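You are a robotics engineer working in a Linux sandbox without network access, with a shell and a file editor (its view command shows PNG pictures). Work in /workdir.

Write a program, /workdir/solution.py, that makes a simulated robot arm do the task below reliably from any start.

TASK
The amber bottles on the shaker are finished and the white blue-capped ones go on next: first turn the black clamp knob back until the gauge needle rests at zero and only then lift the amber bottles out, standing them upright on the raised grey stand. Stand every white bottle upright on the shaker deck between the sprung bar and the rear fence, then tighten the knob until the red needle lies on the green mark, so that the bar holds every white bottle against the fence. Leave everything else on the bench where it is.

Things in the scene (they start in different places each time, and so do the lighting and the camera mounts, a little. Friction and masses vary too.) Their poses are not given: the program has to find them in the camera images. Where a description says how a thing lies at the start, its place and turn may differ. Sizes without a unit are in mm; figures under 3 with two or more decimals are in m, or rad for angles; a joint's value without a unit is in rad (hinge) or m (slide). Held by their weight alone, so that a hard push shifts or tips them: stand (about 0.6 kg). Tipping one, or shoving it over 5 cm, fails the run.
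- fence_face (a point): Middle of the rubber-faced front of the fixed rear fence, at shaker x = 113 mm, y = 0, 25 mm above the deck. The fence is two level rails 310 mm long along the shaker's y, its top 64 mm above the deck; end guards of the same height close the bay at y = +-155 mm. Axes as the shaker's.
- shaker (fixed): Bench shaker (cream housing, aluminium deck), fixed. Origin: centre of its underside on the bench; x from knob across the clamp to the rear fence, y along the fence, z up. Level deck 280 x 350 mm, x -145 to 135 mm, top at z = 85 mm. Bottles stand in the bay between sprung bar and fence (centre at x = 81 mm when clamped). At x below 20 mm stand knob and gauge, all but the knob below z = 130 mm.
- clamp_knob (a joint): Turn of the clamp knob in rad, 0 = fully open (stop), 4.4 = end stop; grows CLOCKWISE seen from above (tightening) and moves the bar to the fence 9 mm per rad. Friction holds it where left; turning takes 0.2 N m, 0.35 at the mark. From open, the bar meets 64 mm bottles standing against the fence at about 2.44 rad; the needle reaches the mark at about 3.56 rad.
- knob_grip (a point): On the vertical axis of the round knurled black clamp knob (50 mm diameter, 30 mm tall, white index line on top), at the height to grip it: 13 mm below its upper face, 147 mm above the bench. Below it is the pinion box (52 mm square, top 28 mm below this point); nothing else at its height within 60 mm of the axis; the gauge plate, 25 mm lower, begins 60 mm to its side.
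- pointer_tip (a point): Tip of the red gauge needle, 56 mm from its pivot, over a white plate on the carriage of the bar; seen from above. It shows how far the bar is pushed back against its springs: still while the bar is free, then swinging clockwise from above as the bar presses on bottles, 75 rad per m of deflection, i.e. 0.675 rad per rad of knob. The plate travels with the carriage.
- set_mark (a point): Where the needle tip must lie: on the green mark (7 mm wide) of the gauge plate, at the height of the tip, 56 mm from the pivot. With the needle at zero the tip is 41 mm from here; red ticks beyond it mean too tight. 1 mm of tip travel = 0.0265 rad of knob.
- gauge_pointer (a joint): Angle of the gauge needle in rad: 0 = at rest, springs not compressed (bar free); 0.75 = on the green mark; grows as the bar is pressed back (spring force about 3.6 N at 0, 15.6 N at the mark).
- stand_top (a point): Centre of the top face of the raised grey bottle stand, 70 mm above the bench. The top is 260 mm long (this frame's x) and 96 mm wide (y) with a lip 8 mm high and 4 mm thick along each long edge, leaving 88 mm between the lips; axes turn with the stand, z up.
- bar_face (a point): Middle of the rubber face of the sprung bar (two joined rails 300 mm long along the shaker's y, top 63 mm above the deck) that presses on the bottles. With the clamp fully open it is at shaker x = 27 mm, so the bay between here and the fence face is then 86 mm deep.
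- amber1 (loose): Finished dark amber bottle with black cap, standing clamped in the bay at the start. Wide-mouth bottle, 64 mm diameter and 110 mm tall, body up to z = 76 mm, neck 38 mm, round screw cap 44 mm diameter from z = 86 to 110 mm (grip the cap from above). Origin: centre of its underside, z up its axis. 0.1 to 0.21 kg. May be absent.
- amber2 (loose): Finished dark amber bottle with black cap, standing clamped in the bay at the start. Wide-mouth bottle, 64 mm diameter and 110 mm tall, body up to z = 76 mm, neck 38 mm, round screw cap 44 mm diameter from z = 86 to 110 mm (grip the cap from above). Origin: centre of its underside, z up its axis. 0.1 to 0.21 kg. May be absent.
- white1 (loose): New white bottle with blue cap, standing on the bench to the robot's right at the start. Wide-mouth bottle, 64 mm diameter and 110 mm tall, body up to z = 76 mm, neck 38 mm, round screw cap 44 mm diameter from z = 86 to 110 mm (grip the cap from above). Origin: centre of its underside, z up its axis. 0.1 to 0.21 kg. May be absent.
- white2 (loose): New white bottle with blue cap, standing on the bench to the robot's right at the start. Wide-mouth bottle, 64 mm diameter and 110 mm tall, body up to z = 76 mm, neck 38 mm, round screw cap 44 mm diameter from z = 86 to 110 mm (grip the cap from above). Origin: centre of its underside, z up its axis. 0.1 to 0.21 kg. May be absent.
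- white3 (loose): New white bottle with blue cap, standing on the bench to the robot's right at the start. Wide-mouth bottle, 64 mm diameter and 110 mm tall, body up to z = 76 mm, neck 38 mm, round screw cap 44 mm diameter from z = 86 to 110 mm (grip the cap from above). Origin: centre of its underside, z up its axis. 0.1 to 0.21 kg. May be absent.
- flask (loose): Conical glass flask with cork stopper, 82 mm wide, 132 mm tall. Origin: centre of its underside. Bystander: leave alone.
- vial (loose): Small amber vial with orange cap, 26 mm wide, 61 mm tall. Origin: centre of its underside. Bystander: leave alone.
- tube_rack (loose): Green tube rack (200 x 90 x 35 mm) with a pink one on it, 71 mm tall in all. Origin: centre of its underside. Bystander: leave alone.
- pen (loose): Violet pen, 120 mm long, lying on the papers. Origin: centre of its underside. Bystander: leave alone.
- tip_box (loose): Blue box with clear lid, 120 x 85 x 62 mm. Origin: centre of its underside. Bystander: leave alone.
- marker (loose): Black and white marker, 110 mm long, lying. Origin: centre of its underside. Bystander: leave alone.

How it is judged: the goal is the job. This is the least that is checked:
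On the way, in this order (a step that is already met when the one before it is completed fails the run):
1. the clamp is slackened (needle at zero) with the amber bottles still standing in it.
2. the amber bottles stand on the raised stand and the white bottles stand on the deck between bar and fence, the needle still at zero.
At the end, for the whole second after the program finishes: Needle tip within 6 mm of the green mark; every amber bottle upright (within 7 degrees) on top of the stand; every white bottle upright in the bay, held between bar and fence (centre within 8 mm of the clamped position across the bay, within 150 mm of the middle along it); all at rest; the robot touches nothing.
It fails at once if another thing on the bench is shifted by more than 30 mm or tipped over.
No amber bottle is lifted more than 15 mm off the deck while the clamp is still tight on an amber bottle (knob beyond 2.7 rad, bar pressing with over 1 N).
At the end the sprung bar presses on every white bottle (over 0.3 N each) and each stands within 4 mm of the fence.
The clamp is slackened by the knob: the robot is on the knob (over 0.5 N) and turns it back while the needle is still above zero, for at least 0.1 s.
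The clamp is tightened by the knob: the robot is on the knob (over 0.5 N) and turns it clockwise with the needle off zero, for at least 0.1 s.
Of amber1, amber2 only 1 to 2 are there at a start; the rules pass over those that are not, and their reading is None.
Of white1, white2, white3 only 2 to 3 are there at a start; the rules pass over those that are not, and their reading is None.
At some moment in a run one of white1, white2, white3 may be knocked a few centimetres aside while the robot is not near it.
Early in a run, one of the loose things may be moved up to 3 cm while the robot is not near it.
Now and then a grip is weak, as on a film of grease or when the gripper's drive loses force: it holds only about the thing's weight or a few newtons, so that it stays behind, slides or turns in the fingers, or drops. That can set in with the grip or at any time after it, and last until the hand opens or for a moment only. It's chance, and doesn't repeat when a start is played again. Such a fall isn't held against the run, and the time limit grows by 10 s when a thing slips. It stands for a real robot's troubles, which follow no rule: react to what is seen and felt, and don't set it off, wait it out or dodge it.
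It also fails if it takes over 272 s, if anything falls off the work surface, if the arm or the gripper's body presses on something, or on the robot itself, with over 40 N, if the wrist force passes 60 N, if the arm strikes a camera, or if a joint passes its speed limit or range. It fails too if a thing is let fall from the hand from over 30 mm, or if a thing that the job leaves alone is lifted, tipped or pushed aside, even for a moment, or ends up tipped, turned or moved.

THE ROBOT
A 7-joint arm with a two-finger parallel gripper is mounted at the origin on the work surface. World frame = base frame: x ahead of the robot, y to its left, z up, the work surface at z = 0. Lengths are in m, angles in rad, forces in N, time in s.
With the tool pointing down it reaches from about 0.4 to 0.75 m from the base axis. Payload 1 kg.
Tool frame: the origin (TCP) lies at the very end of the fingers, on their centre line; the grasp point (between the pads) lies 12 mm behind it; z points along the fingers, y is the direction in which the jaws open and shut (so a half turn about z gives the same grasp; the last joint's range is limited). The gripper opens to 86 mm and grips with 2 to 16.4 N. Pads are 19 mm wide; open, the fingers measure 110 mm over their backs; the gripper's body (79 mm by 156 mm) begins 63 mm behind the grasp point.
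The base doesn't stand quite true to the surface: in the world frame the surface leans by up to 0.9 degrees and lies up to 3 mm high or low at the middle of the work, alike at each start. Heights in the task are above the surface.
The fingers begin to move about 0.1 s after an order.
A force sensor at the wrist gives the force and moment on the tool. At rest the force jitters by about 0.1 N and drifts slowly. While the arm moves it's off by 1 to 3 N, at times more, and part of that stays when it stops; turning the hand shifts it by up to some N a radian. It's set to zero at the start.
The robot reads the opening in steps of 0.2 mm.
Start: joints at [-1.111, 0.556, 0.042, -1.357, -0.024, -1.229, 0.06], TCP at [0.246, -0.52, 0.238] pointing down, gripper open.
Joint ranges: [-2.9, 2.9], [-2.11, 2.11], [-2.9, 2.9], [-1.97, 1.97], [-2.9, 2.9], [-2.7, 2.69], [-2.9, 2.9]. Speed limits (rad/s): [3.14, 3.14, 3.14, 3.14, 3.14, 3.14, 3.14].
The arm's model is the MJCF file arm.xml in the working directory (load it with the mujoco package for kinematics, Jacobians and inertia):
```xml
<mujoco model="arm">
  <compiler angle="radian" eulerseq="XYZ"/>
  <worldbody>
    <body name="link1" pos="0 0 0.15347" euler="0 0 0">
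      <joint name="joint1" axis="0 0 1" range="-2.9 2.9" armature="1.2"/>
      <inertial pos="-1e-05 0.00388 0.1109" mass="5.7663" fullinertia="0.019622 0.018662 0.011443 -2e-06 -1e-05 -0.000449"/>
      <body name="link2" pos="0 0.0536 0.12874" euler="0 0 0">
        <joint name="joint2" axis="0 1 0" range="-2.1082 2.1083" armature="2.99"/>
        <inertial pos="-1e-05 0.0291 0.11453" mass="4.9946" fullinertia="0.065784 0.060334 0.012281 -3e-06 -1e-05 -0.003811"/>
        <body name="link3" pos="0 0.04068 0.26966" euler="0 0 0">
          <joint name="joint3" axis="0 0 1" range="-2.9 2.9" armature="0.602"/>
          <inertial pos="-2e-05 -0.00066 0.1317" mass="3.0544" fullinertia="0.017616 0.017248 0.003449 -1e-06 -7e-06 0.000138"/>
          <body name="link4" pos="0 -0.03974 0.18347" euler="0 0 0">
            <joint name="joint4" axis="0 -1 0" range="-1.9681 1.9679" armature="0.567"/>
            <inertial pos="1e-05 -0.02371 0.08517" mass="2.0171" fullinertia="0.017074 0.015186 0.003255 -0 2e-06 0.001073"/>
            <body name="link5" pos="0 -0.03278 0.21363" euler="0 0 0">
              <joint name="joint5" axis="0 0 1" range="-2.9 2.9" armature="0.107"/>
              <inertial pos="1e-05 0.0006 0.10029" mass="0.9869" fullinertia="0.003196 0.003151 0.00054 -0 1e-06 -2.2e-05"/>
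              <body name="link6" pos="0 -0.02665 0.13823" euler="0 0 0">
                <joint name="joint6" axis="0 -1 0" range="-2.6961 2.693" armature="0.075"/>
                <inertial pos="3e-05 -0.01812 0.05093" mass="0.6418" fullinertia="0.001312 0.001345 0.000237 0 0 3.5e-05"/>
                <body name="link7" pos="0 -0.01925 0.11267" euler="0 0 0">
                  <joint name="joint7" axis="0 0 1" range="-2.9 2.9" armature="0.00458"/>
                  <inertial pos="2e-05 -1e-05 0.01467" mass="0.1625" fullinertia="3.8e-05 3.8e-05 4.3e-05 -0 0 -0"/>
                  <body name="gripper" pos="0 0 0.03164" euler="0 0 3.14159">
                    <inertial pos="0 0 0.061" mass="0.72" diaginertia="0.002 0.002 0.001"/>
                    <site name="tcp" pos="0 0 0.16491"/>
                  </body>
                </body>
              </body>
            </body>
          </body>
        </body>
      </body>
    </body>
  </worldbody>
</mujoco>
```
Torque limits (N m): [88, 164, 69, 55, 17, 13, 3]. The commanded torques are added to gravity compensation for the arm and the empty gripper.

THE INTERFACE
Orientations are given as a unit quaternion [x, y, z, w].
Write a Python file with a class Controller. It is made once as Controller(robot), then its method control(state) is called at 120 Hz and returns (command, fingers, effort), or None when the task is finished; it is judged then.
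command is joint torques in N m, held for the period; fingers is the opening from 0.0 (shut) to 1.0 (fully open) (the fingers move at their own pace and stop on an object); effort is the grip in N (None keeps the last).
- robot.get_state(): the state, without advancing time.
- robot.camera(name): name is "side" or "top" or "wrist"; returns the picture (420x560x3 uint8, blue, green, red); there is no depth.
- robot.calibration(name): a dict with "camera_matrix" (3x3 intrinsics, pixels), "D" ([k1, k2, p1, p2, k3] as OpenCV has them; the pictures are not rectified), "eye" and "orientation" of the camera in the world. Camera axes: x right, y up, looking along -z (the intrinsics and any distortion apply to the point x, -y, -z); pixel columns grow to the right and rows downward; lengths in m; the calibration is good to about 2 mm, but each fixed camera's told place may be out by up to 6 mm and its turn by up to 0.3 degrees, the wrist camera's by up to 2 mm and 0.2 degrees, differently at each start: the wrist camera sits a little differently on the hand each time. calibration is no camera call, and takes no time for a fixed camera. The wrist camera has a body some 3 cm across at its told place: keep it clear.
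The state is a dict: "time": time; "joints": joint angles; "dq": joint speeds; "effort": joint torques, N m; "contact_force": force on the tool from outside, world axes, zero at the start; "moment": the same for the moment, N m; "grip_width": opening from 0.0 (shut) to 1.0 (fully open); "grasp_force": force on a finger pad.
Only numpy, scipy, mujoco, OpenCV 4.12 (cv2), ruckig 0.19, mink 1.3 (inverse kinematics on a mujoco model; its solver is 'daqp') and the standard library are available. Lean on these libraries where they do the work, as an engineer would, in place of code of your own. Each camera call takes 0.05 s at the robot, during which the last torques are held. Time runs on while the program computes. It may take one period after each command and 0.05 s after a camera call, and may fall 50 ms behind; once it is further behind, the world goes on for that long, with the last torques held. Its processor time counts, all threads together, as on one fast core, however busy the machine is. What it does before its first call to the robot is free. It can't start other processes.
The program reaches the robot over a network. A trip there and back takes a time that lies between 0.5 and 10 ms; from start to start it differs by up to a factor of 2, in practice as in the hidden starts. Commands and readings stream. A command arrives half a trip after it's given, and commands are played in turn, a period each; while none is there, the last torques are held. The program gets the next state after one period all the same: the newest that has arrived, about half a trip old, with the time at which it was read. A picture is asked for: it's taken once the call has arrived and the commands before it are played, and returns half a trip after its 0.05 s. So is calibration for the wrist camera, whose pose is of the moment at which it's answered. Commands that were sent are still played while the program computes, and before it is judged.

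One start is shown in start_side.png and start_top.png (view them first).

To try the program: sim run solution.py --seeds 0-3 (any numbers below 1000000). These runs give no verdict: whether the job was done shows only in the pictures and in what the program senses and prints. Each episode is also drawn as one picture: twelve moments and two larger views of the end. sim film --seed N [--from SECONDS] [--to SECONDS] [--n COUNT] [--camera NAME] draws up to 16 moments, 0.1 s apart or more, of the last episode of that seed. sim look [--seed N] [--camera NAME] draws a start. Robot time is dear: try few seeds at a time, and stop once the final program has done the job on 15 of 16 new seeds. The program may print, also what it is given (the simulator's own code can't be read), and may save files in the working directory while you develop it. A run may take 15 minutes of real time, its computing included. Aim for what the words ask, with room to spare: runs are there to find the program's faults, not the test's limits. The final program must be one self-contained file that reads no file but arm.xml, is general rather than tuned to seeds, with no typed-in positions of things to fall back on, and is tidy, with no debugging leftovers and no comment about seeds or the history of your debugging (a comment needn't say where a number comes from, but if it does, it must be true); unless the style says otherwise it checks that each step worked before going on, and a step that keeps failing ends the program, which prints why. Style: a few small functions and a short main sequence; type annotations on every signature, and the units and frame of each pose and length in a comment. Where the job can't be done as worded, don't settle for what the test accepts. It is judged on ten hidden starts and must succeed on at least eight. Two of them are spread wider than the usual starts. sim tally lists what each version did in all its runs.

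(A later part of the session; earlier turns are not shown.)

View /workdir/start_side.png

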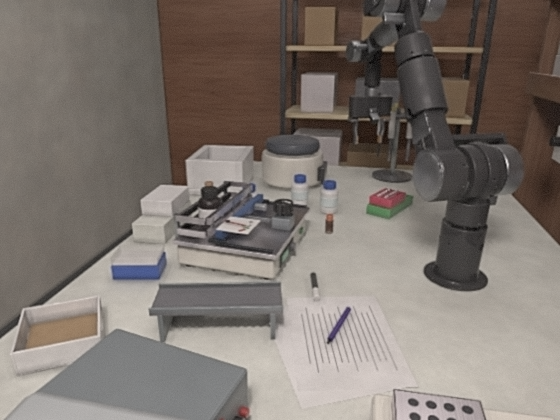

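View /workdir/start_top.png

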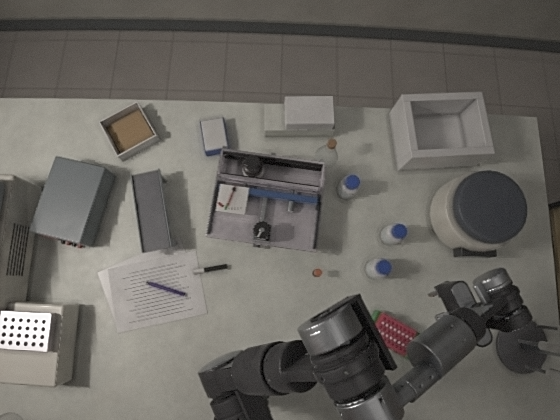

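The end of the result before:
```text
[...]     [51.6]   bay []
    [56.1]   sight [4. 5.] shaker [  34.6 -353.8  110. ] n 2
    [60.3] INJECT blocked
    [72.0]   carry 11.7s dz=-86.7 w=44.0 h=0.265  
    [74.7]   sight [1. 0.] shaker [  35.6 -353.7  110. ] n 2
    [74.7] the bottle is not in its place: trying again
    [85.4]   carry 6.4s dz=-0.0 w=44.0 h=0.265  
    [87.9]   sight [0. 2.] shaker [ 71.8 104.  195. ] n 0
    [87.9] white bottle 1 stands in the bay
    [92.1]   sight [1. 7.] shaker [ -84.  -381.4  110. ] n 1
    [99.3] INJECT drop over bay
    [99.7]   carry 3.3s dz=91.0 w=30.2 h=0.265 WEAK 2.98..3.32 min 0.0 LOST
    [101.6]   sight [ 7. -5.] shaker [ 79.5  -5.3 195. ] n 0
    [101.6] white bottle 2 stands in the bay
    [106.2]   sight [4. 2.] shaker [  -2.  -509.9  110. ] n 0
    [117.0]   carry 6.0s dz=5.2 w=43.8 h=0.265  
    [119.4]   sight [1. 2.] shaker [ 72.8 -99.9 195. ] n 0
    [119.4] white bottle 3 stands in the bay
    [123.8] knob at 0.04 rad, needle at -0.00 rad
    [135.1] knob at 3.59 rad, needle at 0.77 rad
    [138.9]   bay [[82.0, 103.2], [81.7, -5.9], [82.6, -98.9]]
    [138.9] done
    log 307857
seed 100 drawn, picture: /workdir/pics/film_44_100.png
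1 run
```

```bash
cd /workdir; cat solution.py; awk 'length>120' solution.py | wc -l; wc -l solution.py
```

```text
"""Change the bottles on a bench shaker: slacken the clamp, swap amber for white, tighten it.

Units: m, rad, N, s. Points are in the world (robot base) frame unless a comment says otherwise.
A yaw is a turn about world z. Steps that move the arm are generators that yield once a period.
"""
from __future__ import annotations

from dataclasses import dataclass
from typing import Any, Callable, Generator, Iterable, Sequence

import cv2
import mink
import mujoco
import numpy as np
import ruckig
from scipy.spatial.transform import Rotation

Array = np.ndarray
Steps = Generator[None, None, Any]

PERIOD = 1 / 120  # s
TRIES = 7  # attempts at a step before the program gives up
CARRY_SPEED, FEELING_SPEED = 0.3, 0.06  # m/s: with a bottle, and wherever something might be in the way
CAP_SCORE, STAND_SCORE = 0.88, 0.95  # least match at which these count as seen

# Joint servo gains, N m/rad and N m s/rad; the joints' dry and viscous friction, N m and N m s/rad.
STIFFNESS = np.array([750, 1600, 350, 400, 50, 50, 7.0])
DAMPING = np.array([58, 120, 21, 25, 3.0, 2.8, 0.14])
FRICTION = np.array([3.6, 10.0, 3.5, 3.0, 0.9, 0.64, 0.2])
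VISCOSITY = np.array([2.2, 6.5, 2.0, 1.4, 0.5, 0.4, 0.17])

# Hand, m and N.
FULL_OPENING, CLEAR_OPENING, GRIP = 0.086, 0.072, 16.4

# Bottle, m above its underside.
BOTTLE_TOP, BOTTLE_GRIP = 0.110, 0.086
CAP_DIAMETER = 0.044

# Shaker frame (centre of its underside, x from the knob to the fence), m.
DECK_Z, PLATE_Z, KNOB_TOP_Z, KNOB_GRIP_Z = 0.085, 0.122, 0.160, 0.136
DECK_EDGE = np.array([0.145, 0.175])  # from the origin, along x and y
KNOB_X, CLAMPED_X, BAY_X = -0.110, 0.081, 0.072  # BAY_X is where bottles go into the open bay
CARRIAGE_OPEN_X, PLATE_X, PLATE_Y = -0.022, -0.034, 0.105  # PLATE_X is from the carriage
CARRY_Z, LOOK_Z = 0.262, 0.255  # TCP heights that clear everything, with and without a bottle

# Clamp: knob angles in rad, m of carriage per rad of knob, rad of needle per rad of knob.
KNOB_OPEN, KNOB_MARK, CARRIAGE_RATE, NEEDLE_RATE = 0.12, 3.56, 0.009, 0.675
NEEDLE_LENGTH, NEEDLE_MARK = 0.056, 0.75  # m; rad from zero to the green mark

STAND_Z, LIP_Z = 0.070, 0.078  # m above the bench


class Failure(Exception):
    """A step has failed for good; the message says why."""


def turned(yaw: float) -> Array:
    """Rotation matrix for a yaw."""
    return Rotation.from_euler("z", yaw).as_matrix()


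def apart(one: Array, other: Array) -> float:
    """Level distance between two points."""
    return float(np.linalg.norm(one[:2] - other[:2]))


def unlike(tops: Sequence[Array], known: Sequence[Array]) -> list[Array]:
    """Those bottle tops that are none of the known ones."""
    return [top for top in tops if all(apart(top, other) > 0.03 for other in known)]


@dataclass
class Frame:
    """A level frame: origin in the world, m, and yaw, rad."""
    origin: Array
    yaw: float

    def at(self, x: float, y: float, z: float) -> Array:
        """World position of a point given in this frame."""
        return self.origin + turned(self.yaw) @ [x, y, z]

    def local(self, point: Array) -> Array:
        """Position in this frame of a world point."""
        return (point - self.origin) @ turned(self.yaw)


# ---------------------------------------------------------------- seeing

@dataclass
class View:
    """A picture with its camera: eye in the world, m; axes are OpenCV's camera axes in the world."""
    image: Array
    matrix: Array
    distortion: Array
    eye: Array
    axes: Array

    def plan(self, centre: Array, half: int, step: float) -> Array:
        """The level plane through centre as seen from above; rows along x, columns along y, step m apart."""
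        matrix = self.matrix.astype(float)
        corner = centre - [half * step, half * step, 0] - self.eye
        plane_to_camera = self.axes.T @ np.column_stack([[0, step, 0], [step, 0, 0], corner])
        maps = cv2.initUndistortRectifyMap(matrix, self.distortion, np.linalg.inv(plane_to_camera), np.eye(3),
                                           (2 * half + 1, 2 * half + 1), cv2.CV_32FC1)
        return cv2.remap(self.image, *maps, cv2.INTER_LINEAR, borderMode=cv2.BORDER_REPLICATE).astype(np.float32)


def blue(plan: Array) -> Array:
    """How blue each pixel is, 0 to 1."""
    b, _, r = cv2.split(plan)
    return np.clip(((b - r) / (b + r + 20) - 0.02) / 0.1, 0, 1)


def gradient(plan: Array) -> Array:
    """Relative change of each colour per pixel, as x + iy."""
    level = np.log(cv2.GaussianBlur(plan, (0, 0), 0.7) + 15)
    return cv2.Sobel(level, -1, 0, 1, scale=1 / 8) + 1j * cv2.Sobel(level, -1, 1, 0, scale=1 / 8)


def plain(plan: Array) -> Array:
    """How free of edges each pixel is, 0 to 1."""
    return 1 / (1 + ((np.abs(gradient(plan)) ** 2).mean(axis=2) / 0.025 ** 2) ** 2)


def black(plan: Array) -> Array:
    """How like smooth black plastic each pixel is, 0 to 1; glare can make it a middling grey."""
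    return np.clip((155 - plan.max(axis=2)) / 30, 0, 1) * (1 - blue(plan)) * plain(plan)


@dataclass
class Shape:
    """A flat outline to look for, and the paint that fills its first part.

    A part is (x, y, diameter) or (x, y, length, width), m, in the shape's own frame.
    """
    paint: Callable[[Array], Array]
    parts: Sequence[tuple[float, ...]]

    def features(self, plan: Array) -> Array:
        """Per pixel: the edge direction (angle doubled, so contrast may go either way) and the paint."""
        slope = gradient(plan)
        power = (np.abs(slope) ** 2).mean(axis=2)
        edge = (slope ** 2).mean(axis=2) / (power + 0.015 * np.sqrt(power) + 0.015 ** 2)
        return np.dstack([edge.real, edge.imag, self.paint(plan)]).astype(np.float32)

    def template(self, yaw: float, step: float) -> Array:
        """Weights for the features: a full outline scores 1, and paint that ends at the outline 1 more."""
        half = int(max(np.hypot(abs(p[0]) + p[2] / 2, abs(p[1]) + p[-1] / 2) for p in self.parts) / step) + 3
        grid = np.dstack(np.mgrid[-half:half + 1, -half:half + 1]) @ turned(yaw)[:2, :2]
        edges, weights, fills = [], [], []
        for part in self.parts:
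            offset, size = grid - np.array(part[:2]) / step, np.array(part[2:]) / step
            if len(size) == 1:
                outside, share = np.linalg.norm(offset, axis=2) - size / 2, 1
            else:
                beyond = np.abs(offset) - size / 2
                outside, share = beyond.max(axis=2), np.sqrt(size / size.max())[beyond.argmax(axis=2)]
            along_x, along_y = np.gradient(outside)
            weights.append(share * np.exp(-outside ** 2 / 0.7))
            edges.append((along_x + 1j * along_y) ** 2 * weights[-1])
            fills.append(outside < -0.08 * size.min())
        edge = sum(edges) / np.sum(weights)
        paint = fills[0] / fills[0].sum() - weights[0] / weights[0].sum()
        return np.dstack([edge.real, edge.imag, paint]).astype(np.float32)


CARRIAGE = Shape(plain, [(0, -0.045, 0.020, 0.212), (PLATE_X, PLATE_Y, 0.086, 0.090)])  # beam and gauge plate
DISTANT_CARRIAGE = Shape(blue, CARRIAGE.parts)
KNOB = Shape(black, [(0, 0, 0.0475), (0, 0, 0.014)])
STAND = Shape(plain, [(0, 0, 0.260, 0.096), (0, 0, 0.260, 0.088)])
BLACK_CAP = Shape(black, [(0, 0, 0.0425)])
BLUE_CAP = Shape(lambda plan: blue(plan) * plain(plan), [(0, 0, 0.0425)])


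def find_all(views: Sequence[View], shape: Shape, near: Array, reach: float, step: float,
             yaws: Iterable[float] = (0.0,), count: int = 1) -> list[tuple[float, Frame]]:
    """The best few (score, pose) of a shape at the height of near and within reach of it, to step m."""
    templates = {yaw: shape.template(yaw, step) for yaw in yaws}
    margin = round(reach / step)
    half = margin + len(next(iter(templates.values()))) // 2
    features = np.mean([shape.features(view.plan(near, half, step)) for view in views], axis=0)
    scores = np.array([cv2.matchTemplate(features, t, cv2.TM_CCORR) for t in templates.values()])
    found = []
    for _ in range(count):
        k, i, j = np.unravel_index(scores.argmax(), scores.shape)
        found.append((float(scores[k, i, j]), Frame(near + [(i - margin) * step, (j - margin) * step, 0], list(templates)[k])))
        rows, columns = np.ogrid[:scores.shape[1], :scores.shape[2]]
        scores[:, np.hypot(rows - i, columns - j) * step < 0.055] = -1
    return found


def find(name: str, views: Sequence[View], shape: Shape, near: Array, reach: float, step: float,
         yaws: Iterable[float] = (0.0,)) -> Frame:
    """The pose of a thing that has to be there."""
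    score, pose = find_all(views, shape, near, reach, step, yaws)[0]
    if score < 0.4:
        raise Failure(f"cannot see the {name}")
    return pose


def find_height(views: Sequence[View], shape: Shape, near: Frame, rises: Iterable[float]) -> Frame:
    """The pose of a shape at whichever of the rises (m above near) the views agree on best."""
    fits = [find_all(views, shape, near.at(0, 0, rise), 0.012, 0.001, [near.yaw])[0] for rise in rises]
    return max(fits, key=lambda fit: fit[0])[1]


def fan(yaw: float, spread: float, step: float) -> Array:
    """Yaws to try on both sides of yaw."""
    return yaw + np.arange(-spread, spread + step / 2, step)


def knob_angle(view: View, shaker: Frame) -> float:
    """Clockwise turn of the knob from fully open, where its white line points along the shaker's x."""
    knob = find("knob", [view], KNOB, shaker.at(KNOB_X, 0, KNOB_TOP_Z), 0.006, 0.0005)
    plan = view.plan(knob.origin, 50, 0.0005).mean(axis=2)
    spokes = cv2.warpPolar(plan, (50, 360), (50, 50), 50, cv2.INTER_LINEAR)[:, 22:42]
    line = np.convolve(np.tile(np.median(spokes, axis=1), 3), np.hanning(21), "same")[360:720].argmax()
    return (shaker.yaw - (np.pi / 2 - np.radians(line)) + 1) % (2 * np.pi) - 1


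def largest_patch(mask: Array) -> Array:
    """Pixels (row, column) of the largest connected patch of a mask."""
    _, labels = cv2.connectedComponents(mask.astype(np.uint8))
    return np.argwhere(mask & (labels == np.bincount(labels[mask], minlength=1).argmax()))


def needle_angle(view: View, plate: Frame) -> float | None:
    """Clockwise turn of the gauge needle from zero, read against the green mark; None if either is unclear."""
    step = 0.0005  # m per pixel
    b, g, r = cv2.split(cv2.GaussianBlur(view.plan(plate.origin, 110, step), (0, 0), 1))
    needle = largest_patch(r - g > 0.1 * (r + g) + 5) * step
    mark = largest_patch(g - np.maximum(r, b) > 0.1 * g + 3) * step
    if min(len(needle), len(mark)) < 60:
        return None
    middle = needle.mean(axis=0)
    along = np.linalg.svd(needle - middle, full_matrices=False)[2][0]
    along *= -np.sign(along @ turned(plate.yaw)[:2, 0])  # the needle points away from the bay
    extent = (needle - middle) @ along
    if np.ptp(extent) < 0.7 * NEEDLE_LENGTH:
        return None
    pivot = middle + along * (extent.max() - NEEDLE_LENGTH)
    return NEEDLE_MARK + float(np.angle(complex(*(mark.mean(axis=0) - pivot)) / complex(*along)))


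# ---------------------------------------------------------------- moving

def tool_axes(yaw: float) -> Array:
    """Axes of the tool pointing down, with its x (the wrist camera's side) at yaw."""
    return turned(yaw) @ np.diag([1.0, -1.0, -1.0])


def stretch(tcp: Array) -> float:
    """Distance from the shoulder to the wrist with the tool pointing down at tcp; 0.805 m at most."""
    return float(np.linalg.norm(tcp + [0, 0, 0.027]))


class Arm:
    """Makes the TCP follow a goal (x, y, z, yaw) in the world, and works the hand and the cameras."""

    def __init__(self, robot: Any) -> None:
        self.model = mujoco.MjModel.from_xml_path("arm.xml")
        self.model.opt.gravity[:], self.model.dof_damping[:] = 0, VISCOSITY
        self.model.joint("joint4").range[1] = -0.22  # keeps the elbow from straightening
        self.data = mujoco.MjData(self.model)
        self.reach = mink.FrameTask("tcp", "site", 1.0, 0.15)
        self.swivel = mink.PostureTask(self.model, cost=[0, 0, 0.1, 0, 0, 0, 0], gain=0.04)
        self.limits = [mink.ConfigurationLimit(self.model, gain=0.1, min_distance_from_limits=0.03),
                       mink.VelocityLimit(self.model, {f"joint{n}": 1.8 for n in range(1, 8)})]
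        self.robot = robot
        self.state = robot.get_state()
        self.reference = mink.Configuration(self.model, np.array(self.state["joints"]))
        tool = self.reference.get_transform_frame_to_world("tcp", "site")
        axes = tool.rotation().as_matrix()
        self.goal = np.append(tool.translation(), np.arctan2(axes[1, 0], axes[0, 0]))
        self.lean = Rotation.from_matrix(axes @ tool_axes(self.goal[3]).T).as_rotvec()  # fades out at the start
        self.camera = tool.inverse().apply(np.array(robot.calibration("wrist")["eye"]))  # tool frame, m
        self.camera_error = np.zeros(3)  # tool frame, m: true place of the wrist camera less its told place
        self.speed, self.acceleration, self.integral = np.zeros((3, 7))
        self.force, self.moment = np.zeros((2, 3))  # smoothed wrist readings, world axes
        self.opening = CLEAR_OPENING
        self.resting = False

    @property
    def width(self) -> float:
        """Gap between the pads, m."""
        return self.state["grip_width"] * FULL_OPENING

    def weak(self) -> bool:
        """Whether the pads press less hard than they were told to."""
        return self.state["grasp_force"] < 0.9 * GRIP

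    def empty(self) -> bool:
        """Whether the fingers have shut further than a cap would let them."""
        return self.width < CAP_DIAMETER - 0.008

    def sense(self, state: dict[str, Any]) -> None:
        """Take in the newest readings."""
        self.state = state
        self.force += 0.25 * (state["contact_force"] - self.force)
        self.moment += 0.25 * (state["moment"] - self.moment)

    def torques(self) -> Array:
        """Advance the joint reference toward the goal by one period and servo on it."""
        if self.resting:
            self.integral[:] = 0
            return np.zeros(7)
        error = self.reference.q - self.state["joints"]
        self.lean *= 0.97
        axes = mink.SO3.exp(self.lean) @ mink.SO3.from_matrix(tool_axes(self.goal[3]))
        self.reach.set_target(mink.SE3.from_rotation_and_translation(axes, self.goal[:3]))
        # Near the base the elbow swings sideways, which keeps joint 4 off its limit.
        swivel = np.clip(7 * (0.53 - stretch(self.goal[:3])), 0, 1)
        self.swivel.set_target(np.array([0, 0, -swivel, 0, 0, 0, 0]))
        speed = mink.solve_ik(self.reference, [self.reach, self.swivel], PERIOD, "daqp", 1e-6, limits=self.limits)
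        self.reference.integrate_inplace(speed, PERIOD)
        self.acceleration += 0.5 * (np.clip((speed - self.speed) / PERIOD, -6, 6) - self.acceleration)
        self.speed = speed
        self.data.qpos[:], self.data.qvel[:], self.data.qacc[:] = self.reference.q, speed, self.acceleration
        mujoco.mj_inverse(self.model, self.data)
< truncated lines 320-405 >
...ight(pair, CARRIAGE, carriage, np.arange(-0.009, 0.0091, 0.0015))
    knob[2] = carriage.origin[2] + KNOB_TOP_Z - PLATE_Z
    first, second = (find("knob", [view], KNOB, knob, 0.03, 0.0005).origin for view in views)
    arm.camera_error = (first - second) / 2 @ tool_axes(yaw)
    carriage = find("carriage", pair, CARRIAGE, carriage.origin, 0.005, 0.001, fan(carriage.yaw, 0.015, 0.003))
    return Frame(Frame((first + second) / 2, carriage.yaw).at(-KNOB_X, 0, -KNOB_TOP_Z), carriage.yaw)


def read_clamp(arm: Arm, shaker: Frame) -> Steps:
    """The angles of the knob and of the needle; glare on the gauge is met with another viewpoint."""
    for x, y in ((-0.02, 0.06), (-0.02, 0.13), (-0.05, 0.0)):
        view = yield from arm.look_from(shaker.at(x, y, LOOK_Z), shaker.yaw)
        knob = knob_angle(view, shaker)
        plate = shaker.at(CARRIAGE_OPEN_X + knob * CARRIAGE_RATE + PLATE_X, PLATE_Y, PLATE_Z + 0.002)
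        needle = needle_angle(view, Frame(plate, shaker.yaw))
        if needle is not None:
            print(f"knob at {knob:.2f} rad, needle at {needle:.2f} rad")
            return knob, needle
    raise Failure("cannot read the gauge")


def turn_knob(arm: Arm, shaker: Frame, clockwise: float) -> Steps:
    """Grip the knob, turn it by so many rad or until it resists, and let go."""
    grip = shaker.at(KNOB_X, 0, KNOB_GRIP_Z)
    yield from arm.move(grip + [0, 0, LOOK_Z - KNOB_GRIP_Z], shaker.yaw + clockwise / 2)
    yield from arm.move_z(grip[2] + 0.04)
    yield from arm.wait(0.15)
    if not (yield from arm.move_z(grip[2], FEELING_SPEED, arm.pushed_up(7))):
        yield from arm.wait(0.2)
        free = arm.moment[2]
        yield from arm.set_fingers(0)
        yield from arm.move(grip, shaker.yaw - clockwise / 2, until=lambda: abs(arm.moment[2] - free) > 0.7)
        yield from arm.wait(0.3)
        yield from arm.set_fingers(CLEAR_OPENING)
    yield from arm.move_z(shaker.origin[2] + LOOK_Z)


def slacken(arm: Arm, shaker: Frame) -> Steps:
    """Turn the knob back until the needle rests at zero and the bay is wide open."""
    for attempt in range(TRIES + 1):
        knob, needle = yield from read_clamp(arm, shaker)
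        if knob < KNOB_OPEN + 0.25 and abs(needle) < 0.1:
            return
        if attempt < TRIES:
            yield from turn_knob(arm, shaker, KNOB_OPEN - knob)
    raise Failure("the clamp does not open")


def tighten(arm: Arm, shaker: Frame) -> Steps:
    """Turn the knob until the needle lies on the green mark."""
    for attempt in range(TRIES + 1):
        knob, needle = yield from read_clamp(arm, shaker)
        if abs(needle - NEEDLE_MARK) * NEEDLE_LENGTH < 0.002:
            return
        if attempt < TRIES:
            yield from turn_knob(arm, shaker, (NEEDLE_MARK - needle) / NEEDLE_RATE if needle > 0.1 else KNOB_MARK - knob)
    raise Failure("the needle does not come to the green mark")


# ---------------------------------------------------------------- the bottles

def locate_stand(arm: Arm, top: View, shaker: Frame) -> Steps:
    """The Frame of the stand's top: the first of its likely places, left of the shaker, that a close look confirms."""
    for _, stand in find_all([top], STAND, shaker.at(-0.03, 0.38, LIP_Z), 0.17, 0.003, fan(0, 0.8, 0.05), 4):
        if stretch(stand.at(0, 0, CARRY_Z - LIP_Z)) > 0.78:
            continue
        view = yield from arm.look_from(stand.at(0, 0.02, LOOK_Z + 0.02 - LIP_Z), stand.yaw + np.pi / 2)
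        _, stand = find_all([view], STAND, stand.origin, 0.046, 0.002, fan(stand.yaw, 0.15, 0.025))[0]
        score, stand = find_all([view], STAND, stand.origin, 0.006, 0.001, fan(stand.yaw, 0.02, 0.01))[0]
        if score > STAND_SCORE:
            return Frame(stand.at(0, 0, STAND_Z - LIP_Z), stand.yaw)
    raise Failure("cannot see the stand")


@dataclass
class Bench:
    """The two things on the bench that bottles may stand on."""
    shaker: Frame
    stand: Frame

    def floor(self, point: Array) -> float | None:
        """Height above the bench that a bottle with its axis through point stands at; None where none can."""
        x, y, _ = self.shaker.local(point)
        if np.all(np.abs([x, y]) < DECK_EDGE + 0.015):
            return DECK_Z if abs(x - BAY_X) < 0.025 and abs(y) < 0.135 else None
        x, y, _ = self.stand.local(point)
        return STAND_Z if abs(x) < 0.13 and abs(y) < 0.04 else 0.0

    def upright(self, view: View, cap: Shape, near: Array, reach: float, step: float = 0.001) -> list[Array]:
        """The tops of the bottles with such a cap that stand within reach of near, the nearest first."""
        tops = []
        for floor in (0.0, STAND_Z, DECK_Z):
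            level = np.append(near[:2], self.shaker.origin[2] + floor + BOTTLE_TOP)
            tops += [pose.origin for score, pose in find_all([view], cap, level, reach, step, count=5)
                     if score > CAP_SCORE and self.floor(pose.origin) == floor]
        return sorted(tops, key=lambda top: apart(top, near))


def bottles_in_bay(arm: Arm, bench: Bench, cap: Shape) -> Steps:
    """The tops of the bottles with such a cap that stand in the bay, from left to right."""
    shaker, tops = bench.shaker, []
    for y in (0.085, 0.0, -0.085):
        view = yield from arm.look_from(shaker.at(CLAMPED_X, y, LOOK_Z + 0.01), shaker.yaw)
        seen = bench.upright(view, cap, shaker.at(BAY_X, y, 0), 0.058)
        tops += [top for top in unlike(seen, tops) if bench.floor(top) == DECK_Z]
    return sorted(tops, key=lambda top: -shaker.local(top)[1])


def whites_on_bench(arm: Arm, bench: Bench) -> Steps:
    """The tops of the white bottles that stand on the bench itself, from left to right."""
    yield from arm.move(bench.shaker.at(0.03, 0.1, LOOK_Z))  # out of the top camera's way
    view = yield from arm.look("top")
    tops = bench.upright(view, BLUE_CAP, bench.shaker.at(-0.05, -0.3, 0), 0.44, 0.002)
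    return sorted((top for top in tops if bench.floor(top) == 0), key=lambda top: -bench.shaker.local(top)[1])


def finger_room(bench: Bench, grip: Frame, others: Sequence[Array]) -> float:
    """How well the open fingers clear other bottles and the shaker's edge: 0 is just enough, 1 is ample."""
    room = [1.0]
    for finger in (grip.at(0, side * (CLEAR_OPENING / 2 + 0.006), 0) for side in (-1, 1)):
        room += [(apart(finger, other) - 0.036) / 0.009 for other in others]
        if bench.floor(grip.origin) == 0:
            room.append((max(np.abs(bench.shaker.local(finger)[:2]) - DECK_EDGE) - 0.012) / 0.033)
    return min(room)


def hand_yaw(bench: Bench, top: Array, others: Sequence[Array] = ()) -> float:
    """Yaw to grip a bottle with: jaws across the bay, unless joint 7's range or lack of room forbids it."""
    best = min(bench.shaker.yaw + np.pi / 2, np.arctan2(top[1], top[0]) + 1.9)
    return max(best - np.arange(0, 2.8, 0.25), key=lambda yaw: finger_room(bench, Frame(top, yaw), others))


def sight(arm: Arm, bench: Bench, cap: Shape, near: Array, placed: Sequence[Array]) -> Steps:
    """The tops of the unplaced bottles around near; the first is the closest, seen from straight above."""
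    tops = [near]
    for _ in range(TRIES):
        yaw = hand_yaw(bench, near)
        ahead, rise = (0.0, 0.0) if tops else (0.06, 0.04)  # a wider view when the last one showed nothing
        eye = Frame(np.append(near[:2], bench.shaker.origin[2]), yaw).at(ahead, 0, LOOK_Z + rise)
        view = yield from arm.look_from(eye, yaw)
        tops = unlike(bench.upright(view, cap, near, 0.15), placed)
        if tops and apart(tops[0], eye) < 0.025:
            return tops
        near = tops[0] if tops else near
    raise Failure("a bottle is no longer to be seen standing upright")


def pick(arm: Arm, bench: Bench, cap: Shape, grip: Frame) -> Steps:
    """Grip the bottle whose top is at grip, unless a last look shows a change; returns whether it is held."""
    top = grip.origin
    yield from arm.move(np.append(top[:2], arm.goal[2]), grip.yaw)
    yield from arm.move_z(top[2] + 0.04)
    view = yield from arm.look()
    still_there = find_all([view], cap, top, 0.004, 0.001)[0][0] > 0.7
    if not still_there or finger_room(bench, grip, unlike(bench.upright(view, cap, top, 0.09), [top])) < 0:
        return False
    if (yield from arm.move_z(top[2] - BOTTLE_TOP + BOTTLE_GRIP, FEELING_SPEED, arm.pushed_up(7))):
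        return False
    yield from arm.wait(0.15)
    yield from arm.set_fingers(0)
    return abs(arm.width - CAP_DIAMETER) < 0.005


def route(bench: Bench, start: Array, end: Array, placed: Sequence[Array]) -> list[Array]:
    """TCP waypoints from above start to above end; they use the bay's ends, so as not to pass over the clamp."""
    shaker, points = bench.shaker, [start, end]
    starts_inside, ends_inside = (bench.floor(point) == DECK_Z for point in points)
    if starts_inside:
        points[0] = shaker.at(BAY_X, shaker.local(start)[1], 0)
    if starts_inside != ends_inside:
        gate = shaker.at(BAY_X, np.copysign(0.21, shaker.local(end if starts_inside else start)[1]), 0)
        points.insert(1, gate * min(1, 0.73 / np.linalg.norm(gate)))
    passed = np.concatenate([np.linspace(a, b, 40) for a, b in zip(points, points[1:])])
    in_the_way = [top[2] for top in placed if min(apart(top, point) for point in passed) < 0.068]
    height = max([shaker.origin[2] + CARRY_Z] + [z + BOTTLE_GRIP + 0.02 for z in in_the_way])
    return [np.append(point[:2], height) for point in points]


def set_down(arm: Arm, floor: float) -> Steps:
    """Lower the held bottle until it is felt to stand at about height floor; returns False if it is stopped short."""
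    yield from arm.wait(0.1)
    blocked = arm.pushed_up(7)
    slow = min(floor + BOTTLE_GRIP + 0.025, arm.goal[2])  # high enough for a bottle that has slid in the fingers
    if (yield from arm.move_z(slow, FEELING_SPEED, lambda: arm.empty() or blocked())):
        return False
    yield from arm.wait(0.2)
    landed = arm.pushed_up(4)
    yield from arm.move_z(floor + BOTTLE_GRIP - 0.01, 0.025, lambda: arm.empty() or landed())
    return True


def follow(arm: Arm, waypoints: Sequence[Array], yaw: float) -> Steps:
    """Carry the bottle along the waypoints; returns whether it is still in the hand."""
    for point in waypoints:
        if arm.empty() or (yield from arm.move(point, yaw, CARRY_SPEED, arm.empty)):
            return False
    return True


def carry(arm: Arm, waypoints: Sequence[Array], spot: Frame) -> Steps:
    """Stand the gripped bottle on spot. It goes back if the lift feels weak or its way down is blocked."""
    start_floor, start_yaw = arm.goal[2] - BOTTLE_GRIP, arm.goal[3]
    if not (yield from arm.move(waypoints[0], None, CARRY_SPEED, arm.weak)):
        if (yield from follow(arm, waypoints[1:], spot.yaw)) and (yield from set_down(arm, spot.origin[2])):
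            return
        yield from follow(arm, waypoints[::-1], start_yaw)
    if not arm.empty():
        yield from set_down(arm, start_floor)


def transfer(arm: Arm, bench: Bench, cap: Shape, near: Array, spot: Frame, placed: Sequence[Array]) -> Steps:
    """Stand the bottle at near on spot, fetching it again from wherever it ends up instead; returns its top."""
    top, *others = yield from sight(arm, bench, cap, near, placed)
    for _ in range(TRIES):
        if (yield from pick(arm, bench, cap, Frame(top, hand_yaw(bench, top, [*others, *placed])))):
            yield from carry(arm, route(bench, top, spot.origin, placed), spot)
        yield from arm.set_fingers(CLEAR_OPENING)
        yield from arm.move_z(max(arm.goal[2], bench.shaker.origin[2] + LOOK_Z))
        top, *others = yield from sight(arm, bench, cap, arm.goal[:3].copy(), placed)
        if apart(top, spot.origin) < 0.012:
            return top
        print("the bottle is not in its place: trying again")
    raise Failure("a bottle cannot be brought to its place")


def unload(arm: Arm, bench: Bench) -> Steps:
    """Stand the amber bottles on the stand, the first at the end that is further from the bay."""
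    placed: list[Array] = []
    waiting = yield from bottles_in_bay(arm, bench, BLACK_CAP)
    for x in (-0.05, 0.05):
        if waiting:
            spot = Frame(bench.stand.at(x, 0, 0), bench.stand.yaw + np.pi / 2)
            placed.append((yield from transfer(arm, bench, BLACK_CAP, waiting[0], spot, placed)))
            print(f"amber bottle {len(placed)} stands on the stand")
            waiting = yield from bottles_in_bay(arm, bench, BLACK_CAP)
    if waiting or not placed:
        raise Failure(f"{len(placed)} amber bottles are on the stand and {len(waiting)} are seen in the bay")


def load(arm: Arm, bench: Bench) -> Steps:
    """Stand the white bottles in the bay, filling it from its far end; returns how many there are."""
    placed: list[Array] = []
    waiting = yield from whites_on_bench(arm, bench)
    expected = max(len(waiting), 2)
    for y in (0.102, 0.0, -0.102):
        if waiting:
            spot = Frame(bench.shaker.at(BAY_X, y, DECK_Z), bench.shaker.yaw + np.pi / 2)
            placed.append((yield from transfer(arm, bench, BLUE_CAP, waiting[0], spot, placed)))
            print(f"white bottle {len(placed)} stands in the bay")
            waiting = yield from whites_on_bench(arm, bench)
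    if waiting or len(placed) < expected:
        raise Failure(f"only {len(placed)} of the white bottles are in the bay")
    return len(placed)


def check_clamped(arm: Arm, bench: Bench, count: int) -> Steps:
    """See that so many white bottles stand against the fence."""
    tops = yield from bottles_in_bay(arm, bench, BLUE_CAP)
    held = sum(abs(bench.shaker.local(top)[0] - CLAMPED_X) < 0.004 for top in tops)
    if held != count:
        raise Failure(f"{held} of {count} white bottles are seen against the fence")


# ---------------------------------------------------------------- the job

def job(arm: Arm) -> Steps:
    """The whole task."""
    top = yield from arm.look("top")
    shaker = yield from locate_shaker(arm, top)
    yield from slacken(arm, shaker)
    bench = Bench(shaker, (yield from locate_stand(arm, top, shaker)))
    yield from unload(arm, bench)
    count = yield from load(arm, bench)
    yield from tighten(arm, shaker)
    yield from check_clamped(arm, bench, count)


class Controller:
    """Runs the job one control period at a time."""

    def __init__(self, robot: Any) -> None:
        self.arm = Arm(robot)
        self.steps = job(self.arm)

    def control(self, state: dict[str, Any]) -> tuple[Array, float, float] | None:
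        """Joint torques, finger opening and grip for this period, or None at the end."""
        self.arm.sense(state)
        try:
            next(self.steps)
        except StopIteration:
            print("done")
            return None
        except Failure as failure:
            print(f"stopped: {failure}")
            return None
        return self.arm.torques(), self.arm.opening / FULL_OPENING, GRIP
2
700 solution.py
```

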